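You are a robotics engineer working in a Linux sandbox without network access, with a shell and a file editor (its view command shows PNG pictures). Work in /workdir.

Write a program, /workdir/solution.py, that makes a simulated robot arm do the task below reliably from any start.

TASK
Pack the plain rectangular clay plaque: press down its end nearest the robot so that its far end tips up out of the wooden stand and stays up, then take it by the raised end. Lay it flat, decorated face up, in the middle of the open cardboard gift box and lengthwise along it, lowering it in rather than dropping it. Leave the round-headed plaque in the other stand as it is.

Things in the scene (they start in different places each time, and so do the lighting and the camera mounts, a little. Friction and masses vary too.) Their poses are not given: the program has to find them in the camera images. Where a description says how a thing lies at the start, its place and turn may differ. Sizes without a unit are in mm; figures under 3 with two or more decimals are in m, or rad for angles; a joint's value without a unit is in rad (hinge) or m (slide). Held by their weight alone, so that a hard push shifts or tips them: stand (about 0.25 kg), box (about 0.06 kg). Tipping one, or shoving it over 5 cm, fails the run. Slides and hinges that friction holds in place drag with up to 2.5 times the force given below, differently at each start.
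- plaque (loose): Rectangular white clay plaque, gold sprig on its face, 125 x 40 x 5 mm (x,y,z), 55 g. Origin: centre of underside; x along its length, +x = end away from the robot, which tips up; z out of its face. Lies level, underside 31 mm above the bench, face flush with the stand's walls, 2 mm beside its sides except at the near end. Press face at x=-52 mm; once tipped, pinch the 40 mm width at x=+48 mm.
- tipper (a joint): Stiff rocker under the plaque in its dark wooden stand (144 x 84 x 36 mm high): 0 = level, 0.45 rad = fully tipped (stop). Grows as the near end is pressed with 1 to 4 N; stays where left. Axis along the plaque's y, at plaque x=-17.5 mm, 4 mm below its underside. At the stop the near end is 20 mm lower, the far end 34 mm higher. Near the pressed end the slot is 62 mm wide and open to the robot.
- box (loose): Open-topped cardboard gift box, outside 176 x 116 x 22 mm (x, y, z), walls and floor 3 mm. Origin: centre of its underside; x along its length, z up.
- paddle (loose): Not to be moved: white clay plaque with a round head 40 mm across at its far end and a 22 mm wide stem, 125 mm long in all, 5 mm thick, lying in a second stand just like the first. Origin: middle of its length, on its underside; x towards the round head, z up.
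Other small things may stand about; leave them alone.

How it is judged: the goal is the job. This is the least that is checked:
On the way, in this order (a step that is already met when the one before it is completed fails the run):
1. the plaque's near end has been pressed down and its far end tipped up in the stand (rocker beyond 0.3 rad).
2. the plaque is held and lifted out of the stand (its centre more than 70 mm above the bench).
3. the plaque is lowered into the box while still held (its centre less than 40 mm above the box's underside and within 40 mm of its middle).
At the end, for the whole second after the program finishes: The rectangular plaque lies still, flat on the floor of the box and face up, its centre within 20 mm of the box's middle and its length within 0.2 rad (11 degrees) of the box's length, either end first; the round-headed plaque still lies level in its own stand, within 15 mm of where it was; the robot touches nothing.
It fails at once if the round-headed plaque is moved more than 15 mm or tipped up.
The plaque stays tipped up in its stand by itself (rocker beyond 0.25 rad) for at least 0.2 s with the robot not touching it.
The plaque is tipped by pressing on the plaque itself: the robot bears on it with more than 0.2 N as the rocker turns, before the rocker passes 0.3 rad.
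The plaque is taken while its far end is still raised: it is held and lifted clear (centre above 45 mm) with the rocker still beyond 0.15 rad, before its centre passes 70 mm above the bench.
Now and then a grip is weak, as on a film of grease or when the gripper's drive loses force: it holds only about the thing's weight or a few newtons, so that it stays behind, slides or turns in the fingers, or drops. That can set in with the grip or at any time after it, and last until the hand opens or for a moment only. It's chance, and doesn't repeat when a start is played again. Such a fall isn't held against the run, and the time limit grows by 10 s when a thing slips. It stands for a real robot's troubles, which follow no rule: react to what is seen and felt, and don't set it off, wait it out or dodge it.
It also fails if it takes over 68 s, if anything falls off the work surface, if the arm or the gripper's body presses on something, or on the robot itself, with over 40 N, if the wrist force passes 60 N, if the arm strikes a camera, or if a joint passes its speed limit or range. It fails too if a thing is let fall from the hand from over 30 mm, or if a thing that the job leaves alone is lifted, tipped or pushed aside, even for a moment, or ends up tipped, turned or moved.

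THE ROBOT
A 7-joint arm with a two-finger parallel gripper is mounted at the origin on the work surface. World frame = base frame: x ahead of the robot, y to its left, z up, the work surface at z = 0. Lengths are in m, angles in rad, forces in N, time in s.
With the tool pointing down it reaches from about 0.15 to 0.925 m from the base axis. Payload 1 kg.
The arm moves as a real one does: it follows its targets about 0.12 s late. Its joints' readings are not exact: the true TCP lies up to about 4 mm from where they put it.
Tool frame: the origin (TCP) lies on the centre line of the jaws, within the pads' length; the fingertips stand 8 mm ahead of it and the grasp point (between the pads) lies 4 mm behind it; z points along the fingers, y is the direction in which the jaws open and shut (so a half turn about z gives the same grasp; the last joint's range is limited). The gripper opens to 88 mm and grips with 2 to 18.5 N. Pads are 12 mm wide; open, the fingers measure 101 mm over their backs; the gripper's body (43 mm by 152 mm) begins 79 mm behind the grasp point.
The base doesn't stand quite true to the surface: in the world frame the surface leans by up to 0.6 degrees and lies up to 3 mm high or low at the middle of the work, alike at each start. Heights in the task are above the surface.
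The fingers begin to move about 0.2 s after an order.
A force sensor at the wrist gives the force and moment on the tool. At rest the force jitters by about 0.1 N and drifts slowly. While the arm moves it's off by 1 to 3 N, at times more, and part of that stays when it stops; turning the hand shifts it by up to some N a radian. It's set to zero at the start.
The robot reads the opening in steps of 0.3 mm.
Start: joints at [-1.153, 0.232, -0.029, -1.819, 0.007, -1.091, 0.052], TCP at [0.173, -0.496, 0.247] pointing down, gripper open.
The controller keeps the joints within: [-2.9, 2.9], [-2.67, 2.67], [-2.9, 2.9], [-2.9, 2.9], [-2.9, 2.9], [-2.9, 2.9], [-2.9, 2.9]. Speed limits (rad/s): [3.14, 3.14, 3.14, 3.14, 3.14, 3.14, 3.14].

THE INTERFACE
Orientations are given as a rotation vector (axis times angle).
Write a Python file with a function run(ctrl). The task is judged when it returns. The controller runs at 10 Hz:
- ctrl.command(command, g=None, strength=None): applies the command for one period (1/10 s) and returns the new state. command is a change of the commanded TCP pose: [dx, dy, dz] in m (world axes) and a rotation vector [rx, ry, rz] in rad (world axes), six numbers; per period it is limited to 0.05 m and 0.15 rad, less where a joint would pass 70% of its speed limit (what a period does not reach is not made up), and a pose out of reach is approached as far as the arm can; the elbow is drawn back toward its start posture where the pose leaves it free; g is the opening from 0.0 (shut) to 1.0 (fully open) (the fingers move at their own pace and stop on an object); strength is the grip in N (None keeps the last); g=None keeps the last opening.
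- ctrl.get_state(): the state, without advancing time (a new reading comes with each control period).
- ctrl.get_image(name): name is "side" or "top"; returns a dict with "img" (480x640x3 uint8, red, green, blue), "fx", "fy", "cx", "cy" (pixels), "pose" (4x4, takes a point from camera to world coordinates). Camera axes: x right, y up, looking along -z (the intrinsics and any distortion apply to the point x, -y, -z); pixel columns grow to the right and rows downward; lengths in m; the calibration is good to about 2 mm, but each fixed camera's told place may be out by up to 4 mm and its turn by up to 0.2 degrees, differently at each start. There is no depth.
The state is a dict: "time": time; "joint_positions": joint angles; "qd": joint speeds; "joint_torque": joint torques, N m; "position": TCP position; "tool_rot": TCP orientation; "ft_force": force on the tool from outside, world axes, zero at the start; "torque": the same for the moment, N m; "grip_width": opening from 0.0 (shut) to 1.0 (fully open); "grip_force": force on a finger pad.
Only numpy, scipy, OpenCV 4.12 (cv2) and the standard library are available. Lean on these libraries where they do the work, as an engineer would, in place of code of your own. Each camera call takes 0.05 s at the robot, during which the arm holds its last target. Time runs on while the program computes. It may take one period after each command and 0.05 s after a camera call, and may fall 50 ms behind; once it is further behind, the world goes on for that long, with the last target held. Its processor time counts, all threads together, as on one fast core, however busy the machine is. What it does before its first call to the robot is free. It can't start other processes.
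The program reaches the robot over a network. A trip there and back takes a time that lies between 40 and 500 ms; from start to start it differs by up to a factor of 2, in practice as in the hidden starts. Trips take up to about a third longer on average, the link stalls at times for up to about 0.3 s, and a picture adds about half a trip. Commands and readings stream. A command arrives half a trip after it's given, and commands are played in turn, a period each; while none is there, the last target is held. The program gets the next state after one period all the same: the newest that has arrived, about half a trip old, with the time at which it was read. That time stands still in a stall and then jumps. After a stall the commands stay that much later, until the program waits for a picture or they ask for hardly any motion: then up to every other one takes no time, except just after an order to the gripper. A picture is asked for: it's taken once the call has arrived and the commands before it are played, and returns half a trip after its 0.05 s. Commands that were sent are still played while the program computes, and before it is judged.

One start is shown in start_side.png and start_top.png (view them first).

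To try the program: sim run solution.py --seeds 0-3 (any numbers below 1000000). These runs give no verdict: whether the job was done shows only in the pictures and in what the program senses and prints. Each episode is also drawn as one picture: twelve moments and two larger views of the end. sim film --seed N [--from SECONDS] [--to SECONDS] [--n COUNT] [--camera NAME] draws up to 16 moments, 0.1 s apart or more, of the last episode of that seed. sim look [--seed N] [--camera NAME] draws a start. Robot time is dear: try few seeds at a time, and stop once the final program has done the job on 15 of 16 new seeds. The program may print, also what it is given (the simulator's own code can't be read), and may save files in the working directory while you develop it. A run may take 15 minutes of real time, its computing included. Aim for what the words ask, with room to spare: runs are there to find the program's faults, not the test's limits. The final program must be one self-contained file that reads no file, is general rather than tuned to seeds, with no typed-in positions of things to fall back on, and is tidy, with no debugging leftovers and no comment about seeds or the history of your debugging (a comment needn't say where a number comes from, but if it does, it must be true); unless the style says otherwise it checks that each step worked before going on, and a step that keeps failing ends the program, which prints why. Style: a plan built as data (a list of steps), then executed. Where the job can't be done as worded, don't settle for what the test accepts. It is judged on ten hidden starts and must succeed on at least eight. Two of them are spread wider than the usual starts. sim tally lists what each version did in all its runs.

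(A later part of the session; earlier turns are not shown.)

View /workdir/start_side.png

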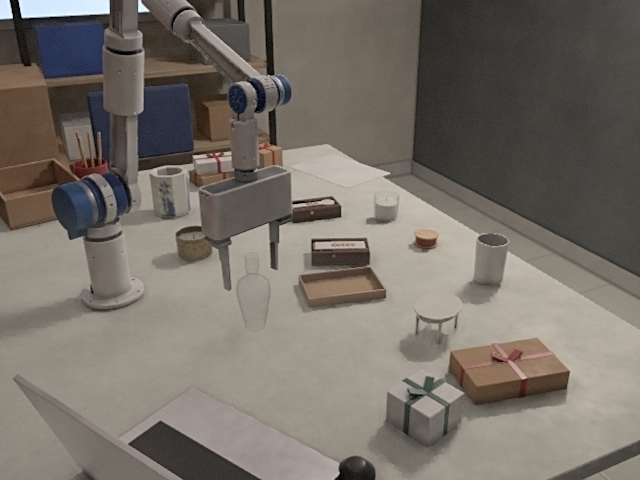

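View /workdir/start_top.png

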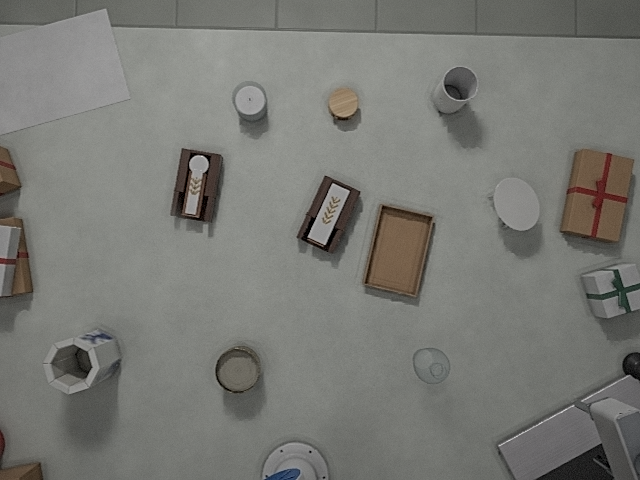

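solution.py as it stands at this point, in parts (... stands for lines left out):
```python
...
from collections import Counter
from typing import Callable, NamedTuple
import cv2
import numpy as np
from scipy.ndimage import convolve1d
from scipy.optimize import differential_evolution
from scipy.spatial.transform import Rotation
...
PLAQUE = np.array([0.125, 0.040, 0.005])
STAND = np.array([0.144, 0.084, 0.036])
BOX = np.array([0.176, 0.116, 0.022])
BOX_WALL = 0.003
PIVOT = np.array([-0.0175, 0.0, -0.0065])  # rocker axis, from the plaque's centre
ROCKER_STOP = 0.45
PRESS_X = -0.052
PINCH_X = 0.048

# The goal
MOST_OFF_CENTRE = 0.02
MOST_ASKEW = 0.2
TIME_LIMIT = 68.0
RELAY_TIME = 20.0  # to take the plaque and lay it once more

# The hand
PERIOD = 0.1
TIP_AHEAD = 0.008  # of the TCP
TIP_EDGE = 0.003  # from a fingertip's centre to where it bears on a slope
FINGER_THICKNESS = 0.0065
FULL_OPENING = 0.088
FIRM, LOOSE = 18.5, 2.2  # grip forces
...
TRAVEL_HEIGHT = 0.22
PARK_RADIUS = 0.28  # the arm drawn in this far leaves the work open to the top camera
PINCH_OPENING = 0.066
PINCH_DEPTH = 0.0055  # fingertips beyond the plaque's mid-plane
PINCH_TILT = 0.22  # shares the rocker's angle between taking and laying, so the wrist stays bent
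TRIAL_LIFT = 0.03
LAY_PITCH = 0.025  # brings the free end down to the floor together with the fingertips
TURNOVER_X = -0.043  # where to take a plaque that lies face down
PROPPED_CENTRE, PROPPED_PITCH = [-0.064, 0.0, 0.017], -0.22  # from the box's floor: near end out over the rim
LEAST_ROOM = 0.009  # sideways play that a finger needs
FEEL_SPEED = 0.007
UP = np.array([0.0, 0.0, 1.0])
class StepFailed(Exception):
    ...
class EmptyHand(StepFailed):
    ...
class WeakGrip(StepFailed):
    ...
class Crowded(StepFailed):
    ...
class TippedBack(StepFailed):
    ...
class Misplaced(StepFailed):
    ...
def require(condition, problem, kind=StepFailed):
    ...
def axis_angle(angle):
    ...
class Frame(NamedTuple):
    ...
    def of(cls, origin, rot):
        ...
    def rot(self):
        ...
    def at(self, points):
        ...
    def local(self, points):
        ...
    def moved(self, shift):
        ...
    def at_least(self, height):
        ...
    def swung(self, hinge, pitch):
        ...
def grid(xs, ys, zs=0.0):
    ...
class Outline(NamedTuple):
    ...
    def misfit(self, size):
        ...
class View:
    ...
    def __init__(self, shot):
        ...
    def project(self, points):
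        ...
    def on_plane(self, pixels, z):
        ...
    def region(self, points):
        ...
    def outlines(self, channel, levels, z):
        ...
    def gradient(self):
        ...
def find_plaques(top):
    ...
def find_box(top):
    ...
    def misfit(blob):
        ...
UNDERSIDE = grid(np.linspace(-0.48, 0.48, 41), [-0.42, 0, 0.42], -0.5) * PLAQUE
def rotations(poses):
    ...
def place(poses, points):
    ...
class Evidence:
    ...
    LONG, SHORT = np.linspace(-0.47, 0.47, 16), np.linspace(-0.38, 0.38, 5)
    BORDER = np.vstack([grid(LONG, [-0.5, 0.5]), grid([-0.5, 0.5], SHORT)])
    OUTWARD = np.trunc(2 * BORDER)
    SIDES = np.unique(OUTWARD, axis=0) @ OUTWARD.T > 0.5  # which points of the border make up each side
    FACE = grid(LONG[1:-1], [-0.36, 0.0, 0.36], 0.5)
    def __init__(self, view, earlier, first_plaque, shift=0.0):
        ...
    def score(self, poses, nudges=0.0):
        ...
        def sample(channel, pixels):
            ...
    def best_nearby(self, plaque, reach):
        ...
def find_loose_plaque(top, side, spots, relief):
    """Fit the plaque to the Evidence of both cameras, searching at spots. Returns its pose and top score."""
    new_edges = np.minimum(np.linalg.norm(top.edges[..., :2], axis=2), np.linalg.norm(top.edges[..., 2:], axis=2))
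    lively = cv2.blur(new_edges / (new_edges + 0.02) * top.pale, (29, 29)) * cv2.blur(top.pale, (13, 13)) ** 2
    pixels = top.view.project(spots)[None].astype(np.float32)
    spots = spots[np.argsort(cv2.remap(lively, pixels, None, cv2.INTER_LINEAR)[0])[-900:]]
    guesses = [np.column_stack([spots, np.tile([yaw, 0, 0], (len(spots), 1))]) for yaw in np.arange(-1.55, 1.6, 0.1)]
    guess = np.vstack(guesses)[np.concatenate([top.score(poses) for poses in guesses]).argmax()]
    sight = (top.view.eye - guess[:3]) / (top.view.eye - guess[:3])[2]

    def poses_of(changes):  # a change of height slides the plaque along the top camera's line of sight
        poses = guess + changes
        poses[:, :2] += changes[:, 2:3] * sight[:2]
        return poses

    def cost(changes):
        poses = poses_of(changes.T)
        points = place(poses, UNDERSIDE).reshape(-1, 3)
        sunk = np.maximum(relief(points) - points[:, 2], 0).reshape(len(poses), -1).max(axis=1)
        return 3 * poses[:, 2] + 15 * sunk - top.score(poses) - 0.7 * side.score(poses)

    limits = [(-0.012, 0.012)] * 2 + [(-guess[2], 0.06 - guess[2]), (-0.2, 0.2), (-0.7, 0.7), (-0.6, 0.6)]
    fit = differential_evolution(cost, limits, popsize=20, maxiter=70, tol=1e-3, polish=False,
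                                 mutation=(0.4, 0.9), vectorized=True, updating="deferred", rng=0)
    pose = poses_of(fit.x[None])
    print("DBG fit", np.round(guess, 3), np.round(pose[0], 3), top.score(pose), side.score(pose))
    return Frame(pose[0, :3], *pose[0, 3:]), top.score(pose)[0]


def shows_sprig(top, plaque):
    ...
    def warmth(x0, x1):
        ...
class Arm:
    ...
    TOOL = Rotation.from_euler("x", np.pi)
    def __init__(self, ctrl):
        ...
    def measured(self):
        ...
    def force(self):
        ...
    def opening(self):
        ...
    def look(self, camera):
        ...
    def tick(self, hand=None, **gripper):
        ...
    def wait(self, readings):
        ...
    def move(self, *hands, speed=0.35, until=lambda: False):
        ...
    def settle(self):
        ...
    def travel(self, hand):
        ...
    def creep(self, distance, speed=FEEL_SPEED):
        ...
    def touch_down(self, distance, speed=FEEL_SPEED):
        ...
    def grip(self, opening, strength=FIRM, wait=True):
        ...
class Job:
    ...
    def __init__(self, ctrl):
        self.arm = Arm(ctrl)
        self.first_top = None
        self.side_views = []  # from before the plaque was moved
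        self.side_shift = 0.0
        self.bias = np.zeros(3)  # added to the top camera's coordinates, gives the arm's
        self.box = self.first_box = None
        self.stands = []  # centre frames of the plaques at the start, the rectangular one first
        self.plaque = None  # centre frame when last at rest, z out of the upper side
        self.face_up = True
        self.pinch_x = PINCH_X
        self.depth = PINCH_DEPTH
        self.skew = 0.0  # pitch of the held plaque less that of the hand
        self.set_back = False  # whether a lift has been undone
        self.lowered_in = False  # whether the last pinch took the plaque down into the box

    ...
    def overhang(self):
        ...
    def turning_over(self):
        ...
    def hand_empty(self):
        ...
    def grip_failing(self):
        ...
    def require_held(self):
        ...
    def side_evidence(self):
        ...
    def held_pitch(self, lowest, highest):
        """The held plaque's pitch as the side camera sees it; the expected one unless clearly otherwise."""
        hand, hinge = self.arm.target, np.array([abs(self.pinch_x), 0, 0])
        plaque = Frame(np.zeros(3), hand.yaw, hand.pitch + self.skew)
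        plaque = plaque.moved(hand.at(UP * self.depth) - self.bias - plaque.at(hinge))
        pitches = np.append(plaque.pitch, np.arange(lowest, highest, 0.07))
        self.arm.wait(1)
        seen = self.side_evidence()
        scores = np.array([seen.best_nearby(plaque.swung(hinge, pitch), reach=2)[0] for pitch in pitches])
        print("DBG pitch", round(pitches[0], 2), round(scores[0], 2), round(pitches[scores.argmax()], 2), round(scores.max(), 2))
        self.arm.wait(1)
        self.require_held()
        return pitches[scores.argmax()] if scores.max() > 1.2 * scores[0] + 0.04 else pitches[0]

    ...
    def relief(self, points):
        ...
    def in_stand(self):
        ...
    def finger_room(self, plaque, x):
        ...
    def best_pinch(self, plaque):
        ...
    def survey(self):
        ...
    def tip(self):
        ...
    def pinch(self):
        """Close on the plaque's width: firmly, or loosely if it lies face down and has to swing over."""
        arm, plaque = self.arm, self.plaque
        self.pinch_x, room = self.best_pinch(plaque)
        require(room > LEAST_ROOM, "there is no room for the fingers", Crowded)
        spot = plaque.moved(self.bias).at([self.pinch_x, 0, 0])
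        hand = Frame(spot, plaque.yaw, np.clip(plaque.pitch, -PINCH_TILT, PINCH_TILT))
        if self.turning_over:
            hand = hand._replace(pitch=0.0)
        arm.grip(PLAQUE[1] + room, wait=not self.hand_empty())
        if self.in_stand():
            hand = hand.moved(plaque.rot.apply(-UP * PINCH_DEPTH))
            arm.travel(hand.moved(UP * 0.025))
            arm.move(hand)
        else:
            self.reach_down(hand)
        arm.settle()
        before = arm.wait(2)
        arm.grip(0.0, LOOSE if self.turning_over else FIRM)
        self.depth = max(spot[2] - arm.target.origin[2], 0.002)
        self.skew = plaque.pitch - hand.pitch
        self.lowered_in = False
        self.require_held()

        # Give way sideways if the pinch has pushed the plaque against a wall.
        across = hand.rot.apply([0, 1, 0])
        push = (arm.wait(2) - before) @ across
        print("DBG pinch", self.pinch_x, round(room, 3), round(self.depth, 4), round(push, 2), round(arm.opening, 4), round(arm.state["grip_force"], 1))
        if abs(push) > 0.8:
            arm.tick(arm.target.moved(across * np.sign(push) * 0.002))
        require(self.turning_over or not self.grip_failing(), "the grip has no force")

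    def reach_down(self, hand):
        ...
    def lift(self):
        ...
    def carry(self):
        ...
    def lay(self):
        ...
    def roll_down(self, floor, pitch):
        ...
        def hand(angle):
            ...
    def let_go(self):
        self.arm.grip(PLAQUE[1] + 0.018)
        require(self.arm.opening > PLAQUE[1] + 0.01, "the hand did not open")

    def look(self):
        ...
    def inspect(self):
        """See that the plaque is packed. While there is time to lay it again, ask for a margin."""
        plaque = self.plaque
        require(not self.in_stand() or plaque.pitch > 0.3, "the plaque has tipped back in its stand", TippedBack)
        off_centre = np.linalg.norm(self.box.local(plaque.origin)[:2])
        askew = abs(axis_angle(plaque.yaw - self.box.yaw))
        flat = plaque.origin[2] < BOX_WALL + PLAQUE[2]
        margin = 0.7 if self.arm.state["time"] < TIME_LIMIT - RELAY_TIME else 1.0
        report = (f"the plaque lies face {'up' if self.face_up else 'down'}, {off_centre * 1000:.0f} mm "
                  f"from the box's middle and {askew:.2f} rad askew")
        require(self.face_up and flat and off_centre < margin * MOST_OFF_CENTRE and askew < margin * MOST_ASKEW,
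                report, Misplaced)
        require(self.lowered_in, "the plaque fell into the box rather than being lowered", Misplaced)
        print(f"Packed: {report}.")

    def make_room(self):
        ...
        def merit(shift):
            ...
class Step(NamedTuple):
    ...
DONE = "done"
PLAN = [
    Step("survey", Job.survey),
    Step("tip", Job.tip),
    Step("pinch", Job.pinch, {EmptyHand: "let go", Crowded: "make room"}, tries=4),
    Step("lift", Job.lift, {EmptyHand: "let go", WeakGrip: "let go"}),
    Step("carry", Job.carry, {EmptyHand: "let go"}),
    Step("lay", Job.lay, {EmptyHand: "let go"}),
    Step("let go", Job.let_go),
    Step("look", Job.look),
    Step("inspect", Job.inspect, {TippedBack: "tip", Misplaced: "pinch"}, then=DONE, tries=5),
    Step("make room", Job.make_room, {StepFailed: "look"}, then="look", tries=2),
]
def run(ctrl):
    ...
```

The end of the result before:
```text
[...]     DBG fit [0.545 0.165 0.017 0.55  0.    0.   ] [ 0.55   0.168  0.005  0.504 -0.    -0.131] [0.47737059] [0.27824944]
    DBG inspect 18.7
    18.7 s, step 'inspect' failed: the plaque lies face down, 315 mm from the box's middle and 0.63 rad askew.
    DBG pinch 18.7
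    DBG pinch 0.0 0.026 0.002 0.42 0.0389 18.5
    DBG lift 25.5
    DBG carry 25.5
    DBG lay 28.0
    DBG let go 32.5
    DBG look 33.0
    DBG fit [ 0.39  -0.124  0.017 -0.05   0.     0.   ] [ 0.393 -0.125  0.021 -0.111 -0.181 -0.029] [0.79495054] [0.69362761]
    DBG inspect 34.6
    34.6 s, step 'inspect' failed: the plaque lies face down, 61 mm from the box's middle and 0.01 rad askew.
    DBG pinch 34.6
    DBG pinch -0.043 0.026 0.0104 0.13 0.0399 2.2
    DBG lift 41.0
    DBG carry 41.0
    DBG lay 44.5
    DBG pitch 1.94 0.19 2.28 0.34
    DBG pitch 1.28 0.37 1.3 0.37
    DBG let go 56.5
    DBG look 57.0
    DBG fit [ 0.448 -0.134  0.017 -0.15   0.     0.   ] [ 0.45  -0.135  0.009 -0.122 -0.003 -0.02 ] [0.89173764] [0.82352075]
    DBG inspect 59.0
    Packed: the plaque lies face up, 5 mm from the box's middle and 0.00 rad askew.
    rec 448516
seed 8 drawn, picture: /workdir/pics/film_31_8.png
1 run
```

```bash
cd /workdir; python3 - <<'E'
s=open('solution.py').read()
def rep(a,b):
    global s
    assert s.count(a)==1,(s.count(a),a)
    s=s.replace(a,b)
rep("RELAY_TIME = 20.0  # to take the plaque and lay it once more","SECOND_TRY_TIME = 20.0  # to take the plaque and lay it once more")
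rep("TIME_LIMIT - RELAY_TIME","TIME_LIMIT - SECOND_TRY_TIME")
rep("        self.pinch_x, room = self.best_pinch(plaque)\n        require(room >","        self.pinch_x, self.room = self.best_pinch(plaque)\n        require(self.room >")
rep("arm.grip(PLAQUE[1] + room,","arm.grip(PLAQUE[1] + self.room,")
rep("round(room, 3)","round(self.room, 3)")
rep("        self.depth = PINCH_DEPTH\n","        self.room = 0.0  # how much wider than the plaque the fingers may open there\n        self.depth = PINCH_DEPTH\n")
rep("self.arm.grip(PLAQUE[1] + 0.018)\n        require(self.arm.opening > PLAQUE[1] + 0.01,","self.arm.grip(PLAQUE[1] + min(self.room, 0.018))\n        require(self.arm.opening > PLAQUE[1] + 0.005,")
rep('''        hand = Frame(spot, plaque.yaw, np.clip(plaque.pitch, -PINCH_TILT, PINCH_TILT))
        if self.turning_over:
            hand = hand._replace(pitch=0.0)
''','''        hand = Frame(spot, plaque.yaw, 0.0 if self.turning_over else np.clip(plaque.pitch, -PINCH_TILT, PINCH_TILT))
''')
open('dev/debug_version.py','w').write(s)
s=''.join(l for l in s.splitlines(True) if 'print("DBG' not in l)
open('solution.py','w').write(s)
E
cat -n solution.py; awk 'length>120{print FILENAME": "FNR}' solution.py; python3 -m pyflakes solution.py
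```

```text
     1	"""Tip the rectangular plaque up in its stand, take it by the raised end and lay it in the gift box.
     2	
     3	The job is the list PLAN at the end of this file. Each step checks its own result and names the
     4	step to resume from if it fails. Lengths are in m, angles in rad, forces in N.
     5	"""
     6	from collections import Counter
     7	from typing import Callable, NamedTuple
     8	
     9	import cv2
    10	import numpy as np
    11	from scipy.ndimage import convolve1d
    12	from scipy.optimize import differential_evolution
    13	from scipy.spatial.transform import Rotation
    14	
    15	# The things
    16	PLAQUE = np.array([0.125, 0.040, 0.005])
    17	STAND = np.array([0.144, 0.084, 0.036])
    18	BOX = np.array([0.176, 0.116, 0.022])
    19	BOX_WALL = 0.003
    20	PIVOT = np.array([-0.0175, 0.0, -0.0065])  # rocker axis, from the plaque's centre
    21	ROCKER_STOP = 0.45
    22	PRESS_X = -0.052
    23	PINCH_X = 0.048
    24	
    25	# The goal
    26	MOST_OFF_CENTRE = 0.02
    27	MOST_ASKEW = 0.2
    28	TIME_LIMIT = 68.0
    29	SECOND_TRY_TIME = 20.0  # to take the plaque and lay it once more
    30	
    31	# The hand
    32	PERIOD = 0.1
    33	TIP_AHEAD = 0.008  # of the TCP
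    34	TIP_EDGE = 0.003  # from a fingertip's centre to where it bears on a slope
    35	FINGER_THICKNESS = 0.0065
    36	FULL_OPENING = 0.088
    37	FIRM, LOOSE = 18.5, 2.2  # grip forces
    38	
    39	# The motions
    40	TRAVEL_HEIGHT = 0.22
    41	PARK_RADIUS = 0.28  # the arm drawn in this far leaves the work open to the top camera
    42	PINCH_OPENING = 0.066
    43	PINCH_DEPTH = 0.0055  # fingertips beyond the plaque's mid-plane
    44	PINCH_TILT = 0.22  # shares the rocker's angle between taking and laying, so the wrist stays bent
    45	TRIAL_LIFT = 0.03
    46	LAY_PITCH = 0.025  # brings the free end down to the floor together with the fingertips
    47	TURNOVER_X = -0.043  # where to take a plaque that lies face down
    48	PROPPED_CENTRE, PROPPED_PITCH = [-0.064, 0.0, 0.017], -0.22  # from the box's floor: near end out over the rim
    49	LEAST_ROOM = 0.009  # sideways play that a finger needs
    50	FEEL_SPEED = 0.007
    51	UP = np.array([0.0, 0.0, 1.0])
    52	
    53	
    54	class StepFailed(Exception):
    55	    """A step did not get its result; the message says what was found."""
    56	
    57	
    58	class EmptyHand(StepFailed):
    59	    """The plaque is not between the fingers."""
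    60	
    61	
    62	class WeakGrip(StepFailed):
    63	    """The plaque turns in the fingers, or they have lost their force."""
    64	
    65	
    66	class Crowded(StepFailed):
    67	    """Something beside the plaque keeps the fingers out."""
    68	
    69	
    70	class TippedBack(StepFailed):
    71	    """The plaque lies level in its stand again."""
    72	
    73	
    74	class Misplaced(StepFailed):
    75	    """The plaque has to be taken and laid again."""
    76	
    77	
    78	def require(condition, problem, kind=StepFailed):
    79	    if not condition:
    80	        raise kind(problem)
    81	
    82	
    83	def axis_angle(angle):
    84	    """The angle of a line whose two ends are alike, within a quarter turn of zero."""
    85	    return (angle + np.pi / 2) % np.pi - np.pi / 2
    86	
    87	
    88	class Frame(NamedTuple):
    89	    """A pose. Positive pitch raises the +x end."""
    90	    origin: np.ndarray
    91	    yaw: float
    92	    pitch: float = 0.0
    93	    roll: float = 0.0
    94	
    95	    @classmethod
    96	    def of(cls, origin, rot):
    97	        yaw, nod, roll = rot.as_euler("ZYX")
    98	        return cls(origin, yaw, -nod, roll)
    99	
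   100	    @property
   101	    def rot(self):
   102	        return Rotation.from_euler("ZYX", [self.yaw, -self.pitch, self.roll])
   103	
   104	    def at(self, points):
   105	        return self.origin + self.rot.apply(points)
   106	
   107	    def local(self, points):
   108	        return self.rot.inv().apply(points - self.origin)
   109	
   110	    def moved(self, shift):
   111	        return self._replace(origin=self.origin + shift)
   112	
   113	    def at_least(self, height):
   114	        return self.moved(UP * max(height - self.origin[2], 0))
   115	
   116	    def swung(self, hinge, pitch):
   117	        """The same body turned to a new pitch about one of its own points."""
   118	        turned = self._replace(pitch=pitch)
   119	        return turned.moved(self.at(hinge) - turned.at(hinge))
   120	
   121	
   122	def grid(xs, ys, zs=0.0):
   123	    return np.stack(np.meshgrid(xs, ys, zs), axis=-1).reshape(-1, 3)
   124	
   125	
   126	# ---------------------------------------------------------------- seeing
   127	
   128	class Outline(NamedTuple):
   129	    """A blob in the top picture and the rectangle around it."""
   130	    contour: np.ndarray
   131	    frame: Frame
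   132	    length: float
   133	    width: float
   134	    fill: float
   135	
   136	    def misfit(self, size):
   137	        return abs(self.length - size[0]) + abs(self.width - size[1]) + 0.08 * (1 - self.fill)
   138	
   139	
   140	class View:
   141	    """A picture, with colours relative to the bench's, and its camera."""
   142	
   143	    def __init__(self, shot):
   144	        image = cv2.GaussianBlur(shot["img"].astype(np.float32), (0, 0), 0.7)
   145	        self.colour = image / np.median(image[len(image) // 3::4, ::4], axis=(0, 1))
   146	        self.light = self.colour.mean(axis=2)
   147	        self.warmth = (self.colour[..., 0] - self.colour[..., 2]) / (self.light + 0.15)
   148	        self.eye = np.asarray(shot["pose"])[:3, 3]
   149	        lens = np.array([[shot["fx"], 0, shot["cx"]], [0, shot["fy"], shot["cy"]], [0, 0, 1]])
   150	        self.matrix = lens @ np.diag([1, -1, -1]) @ np.linalg.inv(shot["pose"])[:3]
   151	
   152	    def project(self, points):
   153	        pixels = cv2.perspectiveTransform(points.reshape(-1, 1, 3), self.matrix)
   154	        return pixels.reshape(*points.shape[:-1], 2)
   155	
   156	    def on_plane(self, pixels, z):
   157	        """World x, y of pixels that show the level plane at height z."""
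   158	        to_image = self.matrix @ np.array([[1, 0, 0], [0, 1, 0], [0, 0, z], [0, 0, 1]])
   159	        return cv2.perspectiveTransform(pixels.astype(float), np.linalg.inv(to_image))
   160	
   161	    def region(self, points):
   162	        """Mask of the pixels covered by the convex hull of world points."""
   163	        hull = cv2.convexHull(np.round(self.project(points) * 16).astype(np.int32))
   164	        return cv2.fillConvexPoly(np.zeros(self.light.shape, np.uint8), hull, 1, shift=4)
   165	
   166	    def outlines(self, channel, levels, z):
   167	        """The blobs of a channel at each of several threshold levels, taken to lie at height z."""
   168	        for level in levels:
   169	            mask = (channel > level).astype(np.uint8)
   170	            for contour in cv2.findContours(mask, cv2.RETR_LIST, cv2.CHAIN_APPROX_SIMPLE)[0]:
   171	                if 500 < cv2.contourArea(contour) < 10000:
   172	                    points = self.on_plane(contour, z).astype(np.float32)
   173	                    centre, (a, b), degrees = cv2.minAreaRect(points)
   174	                    frame = Frame(np.array([*centre, z]), axis_angle(np.radians(degrees + 90 * (b > a))))
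   175	                    yield Outline(contour, frame, max(a, b), min(a, b), cv2.contourArea(points) / (a * b))
   176	
   177	    def gradient(self):
   178	        shade = np.log(self.light + 0.3)
   179	        return np.dstack([cv2.Sobel(shade, -1, 1, 0), cv2.Sobel(shade, -1, 0, 1)]) / 8
   180	
   181	
   182	def find_plaques(top):
   183	    """Centre frames of the level plaques: the rectangular one, then the round-headed one if seen."""
   184	    blobs = [blob for blob in top.outlines(top.light, np.arange(0.5, 1.25, 0.05), STAND[2])
   185	             if abs(blob.length - PLAQUE[0]) < 0.01 and abs(blob.width - PLAQUE[1]) < 0.006]
   186	    found = []
   187	    for least, most in ((0.86, 1.01), (0.55, 0.8)):
   188	        alike = [blob for blob in blobs if least < blob.fill < most]
   189	        if not alike:
   190	            break
   191	        best = min(alike, key=lambda blob: blob.misfit(PLAQUE)).frame
   192	        same = [blob.frame for blob in alike if np.linalg.norm(blob.frame.origin - best.origin) < 0.005]
   193	        centre = np.median([frame.origin for frame in same], axis=0) - UP * PLAQUE[2] / 2
   194	        found.append(Frame(centre, np.median([frame.yaw for frame in same])))
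   195	    return found
   196	
   197	
   198	def find_box(top):
   199	    """Frame of the open box's underside, or None. A ribbon makes a box too patchy to count."""
   200	    def misfit(blob):
   201	        inside = cv2.drawContours(np.zeros(top.light.shape, np.uint8), [blob.contour], 0, 1, -1) > 0
   202	        redness = (top.colour[inside, 0] - top.colour[inside, 1]) / (top.light[inside] + 0.15)
   203	        return blob.misfit(BOX) + 0.2 * np.mean(redness > np.median(redness) + 0.2)
   204	
   205	    blobs = [blob for blob in top.outlines(top.warmth, np.arange(0.1, 0.36, 0.03), 0.8 * BOX[2])
   206	             if blob.misfit(BOX) < 0.035 and misfit(blob) < 0.035]
   207	    if not blobs:
   208	        return None
   209	    rim = min(blobs, key=misfit).frame
   210	    return rim.moved(-UP * rim.origin[2])
   211	
   212	
   213	UNDERSIDE = grid(np.linspace(-0.48, 0.48, 41), [-0.42, 0, 0.42], -0.5) * PLAQUE
   214	
   215	
   216	def rotations(poses):
   217	    """Rotation matrices of poses given as rows of x, y, z, yaw, pitch, roll."""
   218	    return Rotation.from_euler("ZYX", poses[:, 3:] * [1, -1, 1]).as_matrix()
   219	
   220	
   221	def place(poses, points):
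   222	    """World coordinates of the same body points in each of many poses."""
   223	    return poses[:, None, :3] + points @ rotations(poses).transpose(0, 2, 1)
   224	
   225	
   226	class Evidence:
   227	    """Judges poses of the plaque against a view: a pale, sharp-edged patch that earlier views lack."""
   228	    LONG, SHORT = np.linspace(-0.47, 0.47, 16), np.linspace(-0.38, 0.38, 5)
   229	    BORDER = np.vstack([grid(LONG, [-0.5, 0.5]), grid([-0.5, 0.5], SHORT)])
   230	    OUTWARD = np.trunc(2 * BORDER)
   231	    SIDES = np.unique(OUTWARD, axis=0) @ OUTWARD.T > 0.5  # which points of the border make up each side
   232	    FACE = grid(LONG[1:-1], [-0.36, 0.0, 0.36], 0.5)
   233	
   234	    def __init__(self, view, earlier, first_plaque, shift=0.0):
   235	        """shift is how many pixels this camera's picture lies off from where the top camera puts things."""
   236	        self.view, self.shift = view, shift
   237	        vacated = view.region(first_plaque.at(grid(*np.outer(PLAQUE + 0.016, [-0.5, 0.5]))))
   238	        gradient = view.gradient()
   239	        self.edges = np.dstack([gradient, gradient - earlier[0].gradient() * (1 - vacated[..., None])])
   240	        self.pale = np.clip((view.light - 0.45) / 0.25, 0, 1) * np.clip((0.35 - view.warmth) / 0.15, 0, 1)
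   241	        change = np.min([np.abs(view.colour - old.colour).max(axis=2) for old in earlier], axis=0)
   242	        self.fresh = self.pale * np.clip((change - 0.02) / 0.08 + 2 * vacated, 0, 1)
   243	
   244	    def score(self, poses, nudges=0.0):
   245	        """Up to 1 for each pose; nudges move its image by some pixels more."""
   246	        def sample(channel, pixels):
   247	            return cv2.remap(channel, (pixels + self.shift + nudges).astype(np.float32), None, cv2.INTER_LINEAR)
   248	
   249	        # The silhouette follows the lower edge of a side that faces the camera, else the upper edge.
   250	        rots = rotations(poses)
   251	        eye = np.einsum("ni,nij->nj", self.view.eye - poses[:, :3], rots)
   252	        facing = np.sign(eye[:, 2:, None])
   253	        height = -np.sign(eye @ self.OUTWARD.T)[..., None] * facing * PLAQUE[2] / 2
   254	        border = place(poses, self.BORDER * PLAQUE) + height * rots[:, None, :, 2]
   255	        rim = self.view.project(border)
   256	        along = self.view.project(border + 0.01 * np.cross(self.OUTWARD, UP) @ rots.transpose(0, 2, 1)) - rim
   257	        inward = facing * along[..., ::-1] * [-1, 1] / (np.linalg.norm(along, axis=2, keepdims=True) + 1e-9)
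   258	        face = self.view.project(place(poses, self.FACE * PLAQUE))
   259	
   260	        edges = sample(self.edges, rim)
   261	        step, new_step = (edges[..., :2] * inward).sum(axis=2), (edges[..., 2:] * inward).sum(axis=2)
   262	        strength = np.minimum(np.abs(step), np.abs(new_step))
   263	        sides = (np.where(step > 0, 1.0, 0.6) * strength / (strength + 0.02)) @ self.SIDES.T / self.SIDES.sum(axis=1)
   264	        outline = np.exp(np.average(np.log(sides + 0.02), axis=1, weights=self.SIDES.sum(axis=1)))
   265	        patch = sample(self.fresh, face).mean(axis=1) - sample(self.fresh, rim - 2.5 * inward).mean(axis=1)
   266	        return 0.7 * outline * sample(self.pale, face).mean(axis=1) ** 2 + 0.3 * patch
   267	
   268	    def best_nearby(self, plaque, reach):
   269	        """The best score of one pose with its image nudged by up to reach pixels, and that nudge."""
   270	        nudges = grid(*[np.linspace(-reach, reach, 4 * reach + 1)] * 2)[:, None, :2]
   271	        scores = self.score(np.tile(np.hstack(plaque), (len(nudges), 1)), nudges)
   272	        return scores.max(), nudges[scores.argmax(), 0]
   273	
   274	
   275	def find_loose_plaque(top, side, spots, relief):
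   276	    """Fit the plaque to the Evidence of both cameras, searching at spots. Returns its pose and top score."""
   277	    new_edges = np.minimum(np.linalg.norm(top.edges[..., :2], axis=2), np.linalg.norm(top.edges[..., 2:], axis=2))
   278	    lively = cv2.blur(new_edges / (new_edges + 0.02) * top.pale, (29, 29)) * cv2.blur(top.pale, (13, 13)) ** 2
   279	    pixels = top.view.project(spots)[None].astype(np.float32)
   280	    spots = spots[np.argsort(cv2.remap(lively, pixels, None, cv2.INTER_LINEAR)[0])[-900:]]
   281	    guesses = [np.column_stack([spots, np.tile([yaw, 0, 0], (len(spots), 1))]) for yaw in np.arange(-1.55, 1.6, 0.1)]
   282	    guess = np.vstack(guesses)[np.concatenate([top.score(poses) for poses in guesses]).argmax()]
   283	    sight = (top.view.eye - guess[:3]) / (top.view.eye - guess[:3])[2]
   284	
   285	    def poses_of(changes):  # a change of height slides the plaque along the top camera's line of sight
   286	        poses = guess + changes
   287	        poses[:, :2] += changes[:, 2:3] * sight[:2]
   288	        return poses
   289	
   290	    def cost(changes):
   291	        poses = poses_of(changes.T)
   292	        points = place(poses, UNDERSIDE).reshape(-1, 3)
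   293	        sunk = np.maximum(relief(points) - points[:, 2], 0).reshape(len(poses), -1).max(axis=1)
   294	        return 3 * poses[:, 2] + 15 * sunk - top.score(poses) - 0.7 * side.score(poses)
   295	
< truncated lines 296-541 >
...pend(seen.view)
   542	
   543	        heights, forces, stopped = [], [], False
   544	        for felt in arm.creep(0.04):
   545	            if felt > 1.5 or arm.state["grip_force"] > 0.15:
   546	                heights.append(arm.measured.origin[2])
   547	                forces.append(felt)
   548	                stopped = felt > 15 or (heights[0] - heights[-1] > 0.006 and felt > np.median(forces) + 3)
   549	                if stopped:
   550	                    break
   551	        arm.move(arm.target.at_least(STAND[2] + 0.05))
   552	        require(stopped, "the rocker's stop was not felt")
   553	        tipped, seen = level.swung(PIVOT, ROCKER_STOP), self.side_evidence()
   554	        looks_up = seen.best_nearby(tipped, reach=2)[0] > 0.9 * seen.best_nearby(level, reach=2)[0]
   555	        require(looks_up, "the plaque's far end is not up")
   556	
   557	        # The fingertip ends on the sloping face, so the stroke tells where along the plaque it pressed.
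   558	        face, slope = tipped.at(UP * PLAQUE[2] / 2), np.tan(ROCKER_STOP)
   559	        stop_height = face[2] + (PRESS_X + TIP_EDGE - level.local(face)[0]) * slope
   560	        stroke = heights[0] - heights[-1]
   561	        ahead = np.clip((stroke - (STAND[2] - stop_height)) / slope, -0.006, 0.006) if stroke > 0.009 else 0.0
   562	        self.bias = level.rot.apply([ahead, 0, heights[-1] - stop_height + ahead * slope])
   563	        self.plaque = tipped
   564	
   565	    def pinch(self):
   566	        """Close on the plaque's width: firmly, or loosely if it lies face down and has to swing over."""
   567	        arm, plaque = self.arm, self.plaque
   568	        self.pinch_x, self.room = self.best_pinch(plaque)
   569	        require(self.room > LEAST_ROOM, "there is no room for the fingers", Crowded)
   570	        spot = plaque.moved(self.bias).at([self.pinch_x, 0, 0])
   571	        hand = Frame(spot, plaque.yaw, 0.0 if self.turning_over else np.clip(plaque.pitch, -PINCH_TILT, PINCH_TILT))
   572	        arm.grip(PLAQUE[1] + self.room, wait=not self.hand_empty())
   573	        if self.in_stand():
   574	            hand = hand.moved(plaque.rot.apply(-UP * PINCH_DEPTH))
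   575	            arm.travel(hand.moved(UP * 0.025))
   576	            arm.move(hand)
   577	        else:
   578	            self.reach_down(hand)
   579	        arm.settle()
   580	        before = arm.wait(2)
   581	        arm.grip(0.0, LOOSE if self.turning_over else FIRM)
   582	        self.depth = max(spot[2] - arm.target.origin[2], 0.002)
   583	        self.skew = plaque.pitch - hand.pitch
   584	        self.lowered_in = False
   585	        self.require_held()
   586	
   587	        # Give way sideways if the pinch has pushed the plaque against a wall.
   588	        across = hand.rot.apply([0, 1, 0])
   589	        push = (arm.wait(2) - before) @ across
   590	        if abs(push) > 0.8:
   591	            arm.tick(arm.target.moved(across * np.sign(push) * 0.002))
   592	        require(self.turning_over or not self.grip_failing(), "the grip has no force")
   593	
   594	    def reach_down(self, hand):
   595	        """Feel the way down around a fallen plaque, from above all that is near to below its lower edge."""
   596	        arm = self.arm
   597	        near = hand.moved(-self.bias).at(grid(np.linspace(-0.02, 0.02, 15), np.linspace(-0.05, 0.05, 51)))
   598	        arm.travel(hand.at_least(max(self.relief(near).max() + self.bias[2], hand.origin[2]) + 0.012))
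   599	        arm.settle()
   600	        lowest = hand.origin[2] - PINCH_DEPTH - 0.004 - PLAQUE[1] / 2 * abs(np.sin(self.plaque.roll))
   601	        arm.touch_down(arm.target.origin[2] - lowest, speed=1.6 * FEEL_SPEED)
   602	        require(arm.target.origin[2] < hand.origin[2] + 0.004, "a finger landed on something", Crowded)
   603	
   604	    def lift(self):
   605	        """Lift the plaque a little in its stand and see that all of it comes along; if not, set it back."""
   606	        arm, start = self.arm, self.arm.target
   607	        if not self.in_stand():
   608	            return
   609	        sound = arm.move(start.moved(UP * TRIAL_LIFT), until=self.grip_failing)
   610	        if sound:
   611	            sag = self.held_pitch(self.plaque.pitch - 0.1, self.plaque.pitch + 0.6) - self.plaque.pitch
   612	            sound = not self.grip_failing() and (sag < 0.17 or self.set_back)  # lay can also deal with a sag
   613	        self.require_held()
   614	        if not sound:
   615	            self.set_back = True
   616	            arm.move(start, speed=0.04, until=self.hand_empty)
   617	            arm.wait(2)
   618	            raise WeakGrip("the grip was too weak to lift the plaque")
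   619	
   620	    def carry(self):
   621	        """Take the plaque over the box, high enough to clear the stands even if it swings down."""
   622	        arm, start = self.arm, self.arm.target
   623	        height = self.overhang + STAND[2] + 0.012
   624	        if not self.turning_over:
   625	            tilt = np.clip(LAY_PITCH - self.skew, -0.3, 0.3)
   626	            arm.move(start.at_least(height)._replace(pitch=tilt), speed=0.25, until=self.hand_empty)
   627	        else:  # rise over the free end, so that the plaque swings up on it and hangs
   628	            tilt, ahead = start.pitch, Frame(start.origin, start.yaw)
   629	            arc = [start._replace(origin=ahead.at(self.overhang * np.array([1 - np.cos(angle), 0, np.sin(angle)])))
   630	                   for angle in (0.6, 1.2)]
   631	            arm.move(*arc, speed=0.1, until=self.hand_empty)
   632	            arm.grip(0.0, FIRM)
   633	            arm.move(arm.target.at_least(height), until=self.hand_empty)
   634	            self.skew = np.pi - 1.2 - tilt
   635	        self.require_held()
   636	        over_box = self.box.at([abs(self.pinch_x) / 4, 0, height]) + self.bias
   637	        arm.move(Frame(over_box, self.box.yaw, tilt), speed=0.3, until=self.hand_empty)
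   638	        self.require_held()
   639	
   640	    def lay(self):
   641	        """Lower the plaque until the box's floor is felt. Face down, it is propped on the rim to be turned over."""
   642	        arm, floor = self.arm, self.box.moved(self.bias + UP * BOX_WALL)
   643	        x = -self.pinch_x if self.turning_over else self.pinch_x
   644	        if arm.target.origin[2] < self.overhang + BOX[2]:
   645	            arm.move(arm.target.at_least(self.overhang + BOX[2] + 0.015))
   646	        pitch = self.held_pitch(1.3 if self.turning_over else -0.1, 2.5) if x > 0.03 else 0.0
   647	        if pitch > 1.3:  # hanging: lean the hand so that the face looks upward
   648	            self.skew = pitch - arm.target.pitch
   649	            arm.move(arm.target._replace(pitch=np.clip(1.1 - self.skew, -1.0, -0.5)))
   650	            pitch = self.held_pitch(0.6, 1.9)
   651	        if pitch > 0.25:
   652	            self.roll_down(floor, min(pitch, 1.4))
   653	        goal = Frame(floor.at([x, 0, 0.009]), floor.yaw, arm.target.pitch)
   654	        if not (self.face_up or self.turning_over):
   655	            propped = Frame(floor.at(PROPPED_CENTRE), floor.yaw, PROPPED_PITCH)
   656	            tilt = np.clip(PROPPED_PITCH - self.skew, -0.4, 0.0)
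   657	            goal = Frame(propped.at([x, 0, 0.012 - self.depth]), floor.yaw, tilt).at_least(goal.origin[2])
   658	        rest = arm.force[2]
   659	        arrived = arm.move(goal, speed=0.14, until=lambda: self.hand_empty() or arm.force[2] - rest > 6)
   660	        self.require_held()
   661	        require(arrived, "the plaque met something on its way down")
   662	        arm.settle()
   663	        self.require_held()
   664	        self.lowered_in = True
   665	        require(arm.touch_down(0.02), "the box's floor was not felt")
   666	
   667	    def roll_down(self, floor, pitch):
   668	        """Stand the free end of a plaque that has swung down on the floor, and turn it flat about that end."""
   669	        arm, first_tilt = self.arm, self.arm.target.pitch
   670	
   671	        def hand(angle):
   672	            end_x = np.interp(angle, [0.1, 0.7], [0, 0.015]) - PLAQUE[0] / 2  # a steep plaque lands clear of the wall
   673	            pinch = [end_x + self.overhang * np.cos(angle), 0, self.overhang * np.sin(angle)]
   674	            frame = Frame(floor.at(pinch), floor.yaw, np.interp(angle, [0, pitch], [max(first_tilt, -0.4), first_tilt]))
   675	            return frame._replace(origin=frame.at(-UP * self.depth))
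   676	
   677	        arm.move(hand(pitch).moved(UP * 0.04), hand(pitch).moved(UP * 0.018))
   678	        arm.settle()
   679	        rest, give = arm.wait(2)[2], 0.0
   680	        path = [hand(pitch).moved(UP * z) for z in np.arange(0.018, 0.0, -0.0012)]
   681	        for frame in path + [hand(angle) for angle in np.arange(pitch, 0.14, -0.035)]:
   682	            if not arm.tick(frame.moved(UP * give)):
   683	                arm.wait(1)
   684	            self.require_held()
   685	            give += np.clip(0.0004 * (arm.force[2] - rest - 3), 0, 0.002)  # yield to the floor above 3 N
   686	            self.lowered_in = arm.target.origin[2] - floor.origin[2] < 0.04
   687	
   688	    def let_go(self):
   689	        self.arm.grip(PLAQUE[1] + min(self.room, 0.018))
   690	        require(self.arm.opening > PLAQUE[1] + 0.005, "the hand did not open")
   691	
   692	    def look(self):
   693	        """Draw the arm in and find the plaque, near the way from its stand to the box."""
   694	        arm, start = self.arm, self.stands[0]
   695	        bearing = np.arctan2(arm.target.origin[1], arm.target.origin[0]) / 2
   696	        arm.travel(Frame(Frame(UP * TRAVEL_HEIGHT, bearing).at([PARK_RADIUS, 0, 0]), bearing))
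   697	        top = Evidence(arm.look("top"), [self.first_top], start)
   698	        self.box = find_box(top.view) or self.box
   699	        way = self.box.origin - start.origin
   700	        corridor = Frame(start.origin * [1, 1, 0.5], np.arctan2(way[1], way[0]))
   701	        spots = corridor.at(grid(np.arange(-0.2, np.linalg.norm(way) + 0.2, 0.004), np.arange(-0.2, 0.2, 0.004)))
   702	        spots = spots[np.linalg.norm(spots[:, :2], axis=1) > PARK_RADIUS + 0.04]
   703	        plaque, score = find_loose_plaque(top, self.side_evidence(), spots, self.relief)
   704	        require(score > 0.3, "the plaque is nowhere to be seen")
   705	        under = self.relief(plaque.at(UNDERSIDE))
   706	        if np.ptp(under) == 0 and under[0] <= BOX_WALL and plaque.origin[2] < 0.02:  # nothing props it up
   707	            z = under[0] + PLAQUE[2] / 2
   708	            plaque = Frame(np.append(top.view.on_plane(top.view.project(plaque.origin[None, None]), z), z), plaque.yaw)
   709	        self.plaque = plaque
   710	        self.face_up = shows_sprig(top.view, plaque)
   711	
   712	    def inspect(self):
   713	        """See that the plaque is packed. While there is time to lay it again, ask for a margin."""
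   714	        plaque = self.plaque
   715	        require(not self.in_stand() or plaque.pitch > 0.3, "the plaque has tipped back in its stand", TippedBack)
   716	        off_centre = np.linalg.norm(self.box.local(plaque.origin)[:2])
   717	        askew = abs(axis_angle(plaque.yaw - self.box.yaw))
   718	        flat = plaque.origin[2] < BOX_WALL + PLAQUE[2]
   719	        margin = 0.7 if self.arm.state["time"] < TIME_LIMIT - SECOND_TRY_TIME else 1.0
   720	        report = (f"the plaque lies face {'up' if self.face_up else 'down'}, {off_centre * 1000:.0f} mm "
   721	                  f"from the box's middle and {askew:.2f} rad askew")
   722	        require(self.face_up and flat and off_centre < margin * MOST_OFF_CENTRE and askew < margin * MOST_ASKEW,
   723	                report, Misplaced)
   724	        require(self.lowered_in, "the plaque fell into the box rather than being lowered", Misplaced)
   725	        print(f"Packed: {report}.")
   726	
   727	    def make_room(self):
   728	        """Slide a fallen plaque under the fingertips, away from what keeps the fingers out."""
   729	        arm, plaque = self.arm, self.plaque
   730	        require(np.linalg.norm(self.box.origin - self.first_box.origin) < 0.012, "the box might be dragged too far")
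   731	
   732	        def merit(shift):
   733	            under = np.vstack([plaque.moved(shift * part).at(UNDERSIDE) for part in (0.5, 1.0)])
   734	            blocked = np.mean(self.relief(under) > under[:, 2] + 0.004)
   735	            return self.best_pinch(plaque.moved(shift))[1] - blocked
   736	
   737	        shifts = [Frame(np.zeros(3), plaque.yaw + turn).at([0.03, 0, 0]) for turn in np.pi / 4 * np.arange(8)]
   738	        shift = max(shifts, key=merit)
   739	        arm.move(arm.target.at_least(STAND[2] + 0.03))
   740	        arm.grip(0.0, wait=False)
   741	        arm.travel(Frame(plaque.origin + self.bias + UP * 0.016, plaque.yaw))
   742	        arm.settle()
   743	        require(arm.touch_down(0.03, speed=1.6 * FEEL_SPEED), "the plaque was not felt")
   744	        arm.tick(arm.target.moved(-UP * 0.0018))
   745	        arm.wait(3)
   746	        arm.move(arm.target.moved(shift), speed=0.03)
   747	
   748	
   749	class Step(NamedTuple):
   750	    name: str
   751	    action: Callable[[Job], None]
   752	    recovery: dict = {}  # the step to resume from, by kind of failure; any other kind repeats this step
   753	    then: str = ""  # the step to go on with, if not the next in the list
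   754	    tries: int = 3
   755	
   756	
   757	DONE = "done"
   758	PLAN = [
   759	    Step("survey", Job.survey),
   760	    Step("tip", Job.tip),
   761	    Step("pinch", Job.pinch, {EmptyHand: "let go", Crowded: "make room"}, tries=4),
   762	    Step("lift", Job.lift, {EmptyHand: "let go", WeakGrip: "let go"}),
   763	    Step("carry", Job.carry, {EmptyHand: "let go"}),
   764	    Step("lay", Job.lay, {EmptyHand: "let go"}),
   765	    Step("let go", Job.let_go),
   766	    Step("look", Job.look),
   767	    Step("inspect", Job.inspect, {TippedBack: "tip", Misplaced: "pinch"}, then=DONE, tries=5),
   768	    Step("make room", Job.make_room, {StepFailed: "look"}, then="look", tries=2),
   769	]
   770	
   771	
   772	def run(ctrl):
   773	    job = Job(ctrl)
   774	    names = [step.name for step in PLAN]
   775	    failures = Counter()
   776	    name = names[0]
   777	    while name != DONE:
   778	        step = PLAN[names.index(name)]
   779	        try:
   780	            step.action(job)
   781	            name = step.then or names[names.index(name) + 1]
   782	        except StepFailed as problem:
   783	            failures[name] += 1
   784	            print(f"{job.arm.state['time']:.1f} s, step '{name}' failed: {problem}.")
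   785	            if failures[name] >= step.tries:
   786	                print(f"Giving up: step '{name}' failed {step.tries} times.")
   787	                return
   788	            name = step.recovery.get(type(problem), name)
```

```bash
cd /workdir; python3 - <<'E'
s=open('solution.py').read()
s=s.replace("""The job is the list PLAN at the end of this file. Each step checks its own result and names the
step to resume from if it fails. Lengths""","""The job is the list PLAN at the end of this file. A step that does not get its result raises
StepFailed, and the plan says where to resume. Lengths""")
open('solution.py','w').write(s)
E
sed -n 294,400p solution.py; sim run solution.py --seeds 200-203
```

```text
        return 3 * poses[:, 2] + 15 * sunk - top.score(poses) - 0.7 * side.score(poses)

    limits = [(-0.012, 0.012)] * 2 + [(-guess[2], 0.06 - guess[2]), (-0.2, 0.2), (-0.7, 0.7), (-0.6, 0.6)]
    fit = differential_evolution(cost, limits, popsize=20, maxiter=70, tol=1e-3, polish=False,
                                 mutation=(0.4, 0.9), vectorized=True, updating="deferred", rng=0)
    pose = poses_of(fit.x[None])
    return Frame(pose[0, :3], *pose[0, 3:]), top.score(pose)[0]


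def shows_sprig(top, plaque):
    """Whether the plaque's middle is more golden than its ends."""
    def warmth(x0, x1):
        return top.warmth[top.region(plaque.at(grid([x0, x1], [-0.008, 0.008]))) > 0].mean()

    return warmth(-0.02, 0.02) - (warmth(-0.052, -0.042) + warmth(0.042, 0.052)) / 2 > 0.04


# ---------------------------------------------------------------- moving

class Arm:
    """Moves the hand, given as a Frame at the fingertips whose z runs up the fingers."""
    TOOL = Rotation.from_euler("x", np.pi)

    def __init__(self, ctrl):
        self.ctrl = ctrl
        self.state = ctrl.get_state()
        self.target = self.measured

    @property
    def measured(self):
        tool = Rotation.from_rotvec(self.state["tool_rot"])
        return Frame.of(self.state["position"] + tool.apply(UP * TIP_AHEAD), tool * self.TOOL)

    @property
    def force(self):
        return np.asarray(self.state["ft_force"])

    @property
    def opening(self):
        return self.state["grip_width"] * FULL_OPENING

    def look(self, camera):
        return View(self.ctrl.get_image(camera))

    def tick(self, hand=None, **gripper):
        """Spend one period going to hand. Returns whether a new reading arrived."""
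        hand = hand or self.target
        shift = hand.at(UP * TIP_AHEAD) - self.target.at(UP * TIP_AHEAD)
        turn = (hand.rot * self.target.rot.inv()).as_rotvec()
        last_time = self.state["time"]
        self.state = self.ctrl.command(np.concatenate([shift, turn]), **gripper)
        self.target = hand
        return self.state["time"] > last_time

    def wait(self, readings):
        """Hold still for a number of new readings and return their mean force."""
        forces = []
        while len(forces) < readings:
            if self.tick():
                forces.append(self.force)
        return np.mean(forces, axis=0)

    def move(self, *hands, speed=0.35, until=lambda: False):
        """Go through the poses, rounding the corners. Returns False if `until` cut the move short."""
        poses = np.array([np.hstack(hand) for hand in (self.target, *hands)])
        legs = np.diff(poses, axis=0)
        lengths, angles = np.linalg.norm(legs[:, :3], axis=1), np.linalg.norm(legs[:, 3:], axis=1)
        durations = np.max([lengths / speed, angles / 0.9, 1.6 * np.sqrt(lengths)], axis=0) + 1e-6
        times = np.append(0, np.cumsum(durations))
        ticks = np.arange(-2, np.ceil(times[-1] / PERIOD) + 3) * PERIOD
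        path = np.column_stack([np.interp(ticks, times, values) for values in poses.T])
        for pose in convolve1d(path, np.array([2, 3, 4, 3, 2]) / 14, axis=0, mode="nearest")[1:]:
            self.tick(Frame(pose[:3], *pose[3:]))
            if until():
                return False
        return True

    def settle(self):
        """Wait for the arm to arrive, and make up any motion that the controller cut off."""
        for _ in range(12):
            before = self.measured.origin
            self.wait(1)
            now = self.measured.origin
            if np.linalg.norm(now - self.target.origin) < 0.0015 and np.linalg.norm(now - before) < 0.0005:
                return
        goal, self.target = self.target, self.measured
        require(np.linalg.norm(goal.origin - self.target.origin) < 0.03, "the arm did not reach its goal")
        self.move(goal)
        self.wait(3)

    def travel(self, hand):
        """Go to hand by way of a height that clears everything on the way."""
        far = np.linalg.norm((hand.origin - self.target.origin)[:2]) > 0.15
        height = TRAVEL_HEIGHT if far else 0.085
        self.move(self.target.at_least(height), hand.at_least(height), hand)

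    def creep(self, distance, speed=FEEL_SPEED):
        """Descend slowly, yielding the upward force met. Holds still while the readings stall."""
        rest = self.wait(3)[2]
        for _ in range(int(np.ceil(distance / (speed * PERIOD)))):
            if not self.tick(self.target.moved(-UP * speed * PERIOD)):
                self.wait(1)
            yield self.force[2] - rest
        for _ in range(3):
            yield self.wait(1)[2] - rest

    def touch_down(self, distance, speed=FEEL_SPEED):
seed 200: ran (26.56 s, 0.44 s of it while the program computed)
  peaks (forces smoothed over 0.04 s; joint_speed as a share of its limit): {'wrist_N': 8.33, 'joint_speed': 0.36}
  printed:
    Packed: the plaque lies face up, 5 mm from the box's middle and 0.08 rad askew.
seed 201: ran (25.8 s, 0.53 s of it while the program computed)
  peaks (forces smoothed over 0.04 s; joint_speed as a share of its limit): {'wrist_N': 9.77, 'joint_speed': 0.36}
  printed:
    Packed: the plaque lies face up, 2 mm from the box's middle and 0.01 rad askew.
seed 202: ran (25.61 s, 0.45 s of it while the program computed)
  peaks (forces smoothed over 0.04 s; joint_speed as a share of its limit): {'wrist_N': 9.98, 'joint_speed': 0.36}
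  printed:
    Packed: the plaque lies face up, 2 mm from the box's middle and 0.01 rad askew.
seed 203: ran (25.8 s, 0.48 s of it while the program computed)
  peaks (forces smoothed over 0.04 s; joint_speed as a share of its limit): {'wrist_N': 11.74, 'joint_speed': 0.43}
  printed:
    Packed: the plaque lies face up, 1 mm from the box's middle and 0.02 rad askew.
seed 200 drawn, picture: /workdir/pics/film_37_200.png
seed 201 drawn, picture: /workdir/pics/film_37_201.png
seed 202 drawn, picture: /workdir/pics/film_37_202.png
seed 203 drawn, picture: /workdir/pics/film_37_203.png
4 run
```

View /workdir/pics/film_37_200.png

```bash
cd /workdir; sim run solution.py --seeds 204-209
```

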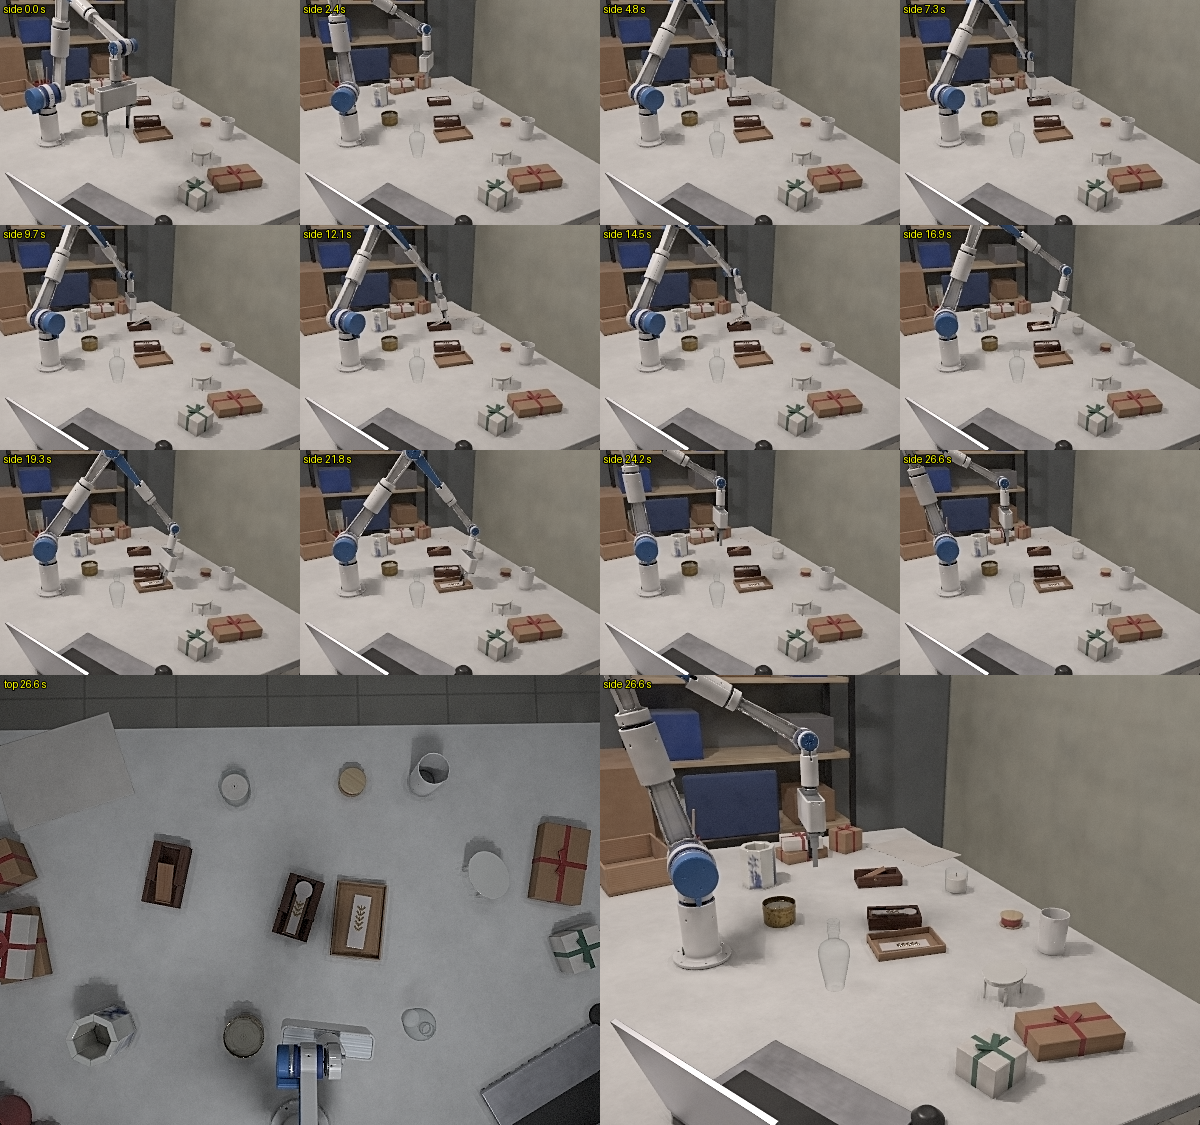

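```text
seed 204: ran (24.47 s, 0.54 s of it while the program computed)
  peaks (forces smoothed over 0.04 s; joint_speed as a share of its limit): {'wrist_N': 8.24, 'joint_speed': 0.4}
  printed:
    Packed: the plaque lies face up, 5 mm from the box's middle and 0.03 rad askew.
seed 205: ran (25.51 s, 0.45 s of it while the program computed)
  peaks (forces smoothed over 0.04 s; joint_speed as a share of its limit): {'wrist_N': 10.52, 'joint_speed': 0.41}
  printed:
    Packed: the plaque lies face up, 1 mm from the box's middle and 0.00 rad askew.
seed 206: ran (25.19 s, 0.42 s of it while the program computed)
  peaks (forces smoothed over 0.04 s; joint_speed as a share of its limit): {'wrist_N': 9.94, 'joint_speed': 0.43}
  printed:
    Packed: the plaque lies face up, 3 mm from the box's middle and 0.02 rad askew.
seed 207: ran (25.12 s, 0.46 s of it while the program computed)
  peaks (forces smoothed over 0.04 s; joint_speed as a share of its limit): {'wrist_N': 9.52, 'joint_speed': 0.43}
  printed:
    Packed: the plaque lies face up, 1 mm from the box's middle and 0.01 rad askew.
seed 208: ran (28.51 s, 0.43 s of it while the program computed)
  peaks (forces smoothed over 0.04 s; joint_speed as a share of its limit): {'wrist_N': 10.47, 'joint_speed': 0.43}
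  printed:
    12.6 s, step 'pinch' failed: the grip has no force.
    Packed: the plaque lies face up, 6 mm from the box's middle and 0.00 rad askew.
seed 209: ran (24.92 s, 0.42 s of it while the program computed)
  peaks (forces smoothed over 0.04 s; joint_speed as a share of its limit): {'wrist_N': 11.78, 'joint_speed': 0.42}
  printed:
    Packed: the plaque lies face up, 4 mm from the box's middle and 0.06 rad askew.
seed 204 drawn, picture: /workdir/pics/film_43_204.png
seed 205 drawn, picture: /workdir/pics/film_43_205.png
seed 206 drawn, picture: /workdir/pics/film_43_206.png
seed 207 drawn, picture: /workdir/pics/film_43_207.png
seed 208 drawn, picture: /workdir/pics/film_43_208.png
seed 209 drawn, picture: /workdir/pics/film_43_209.png
6 run
```

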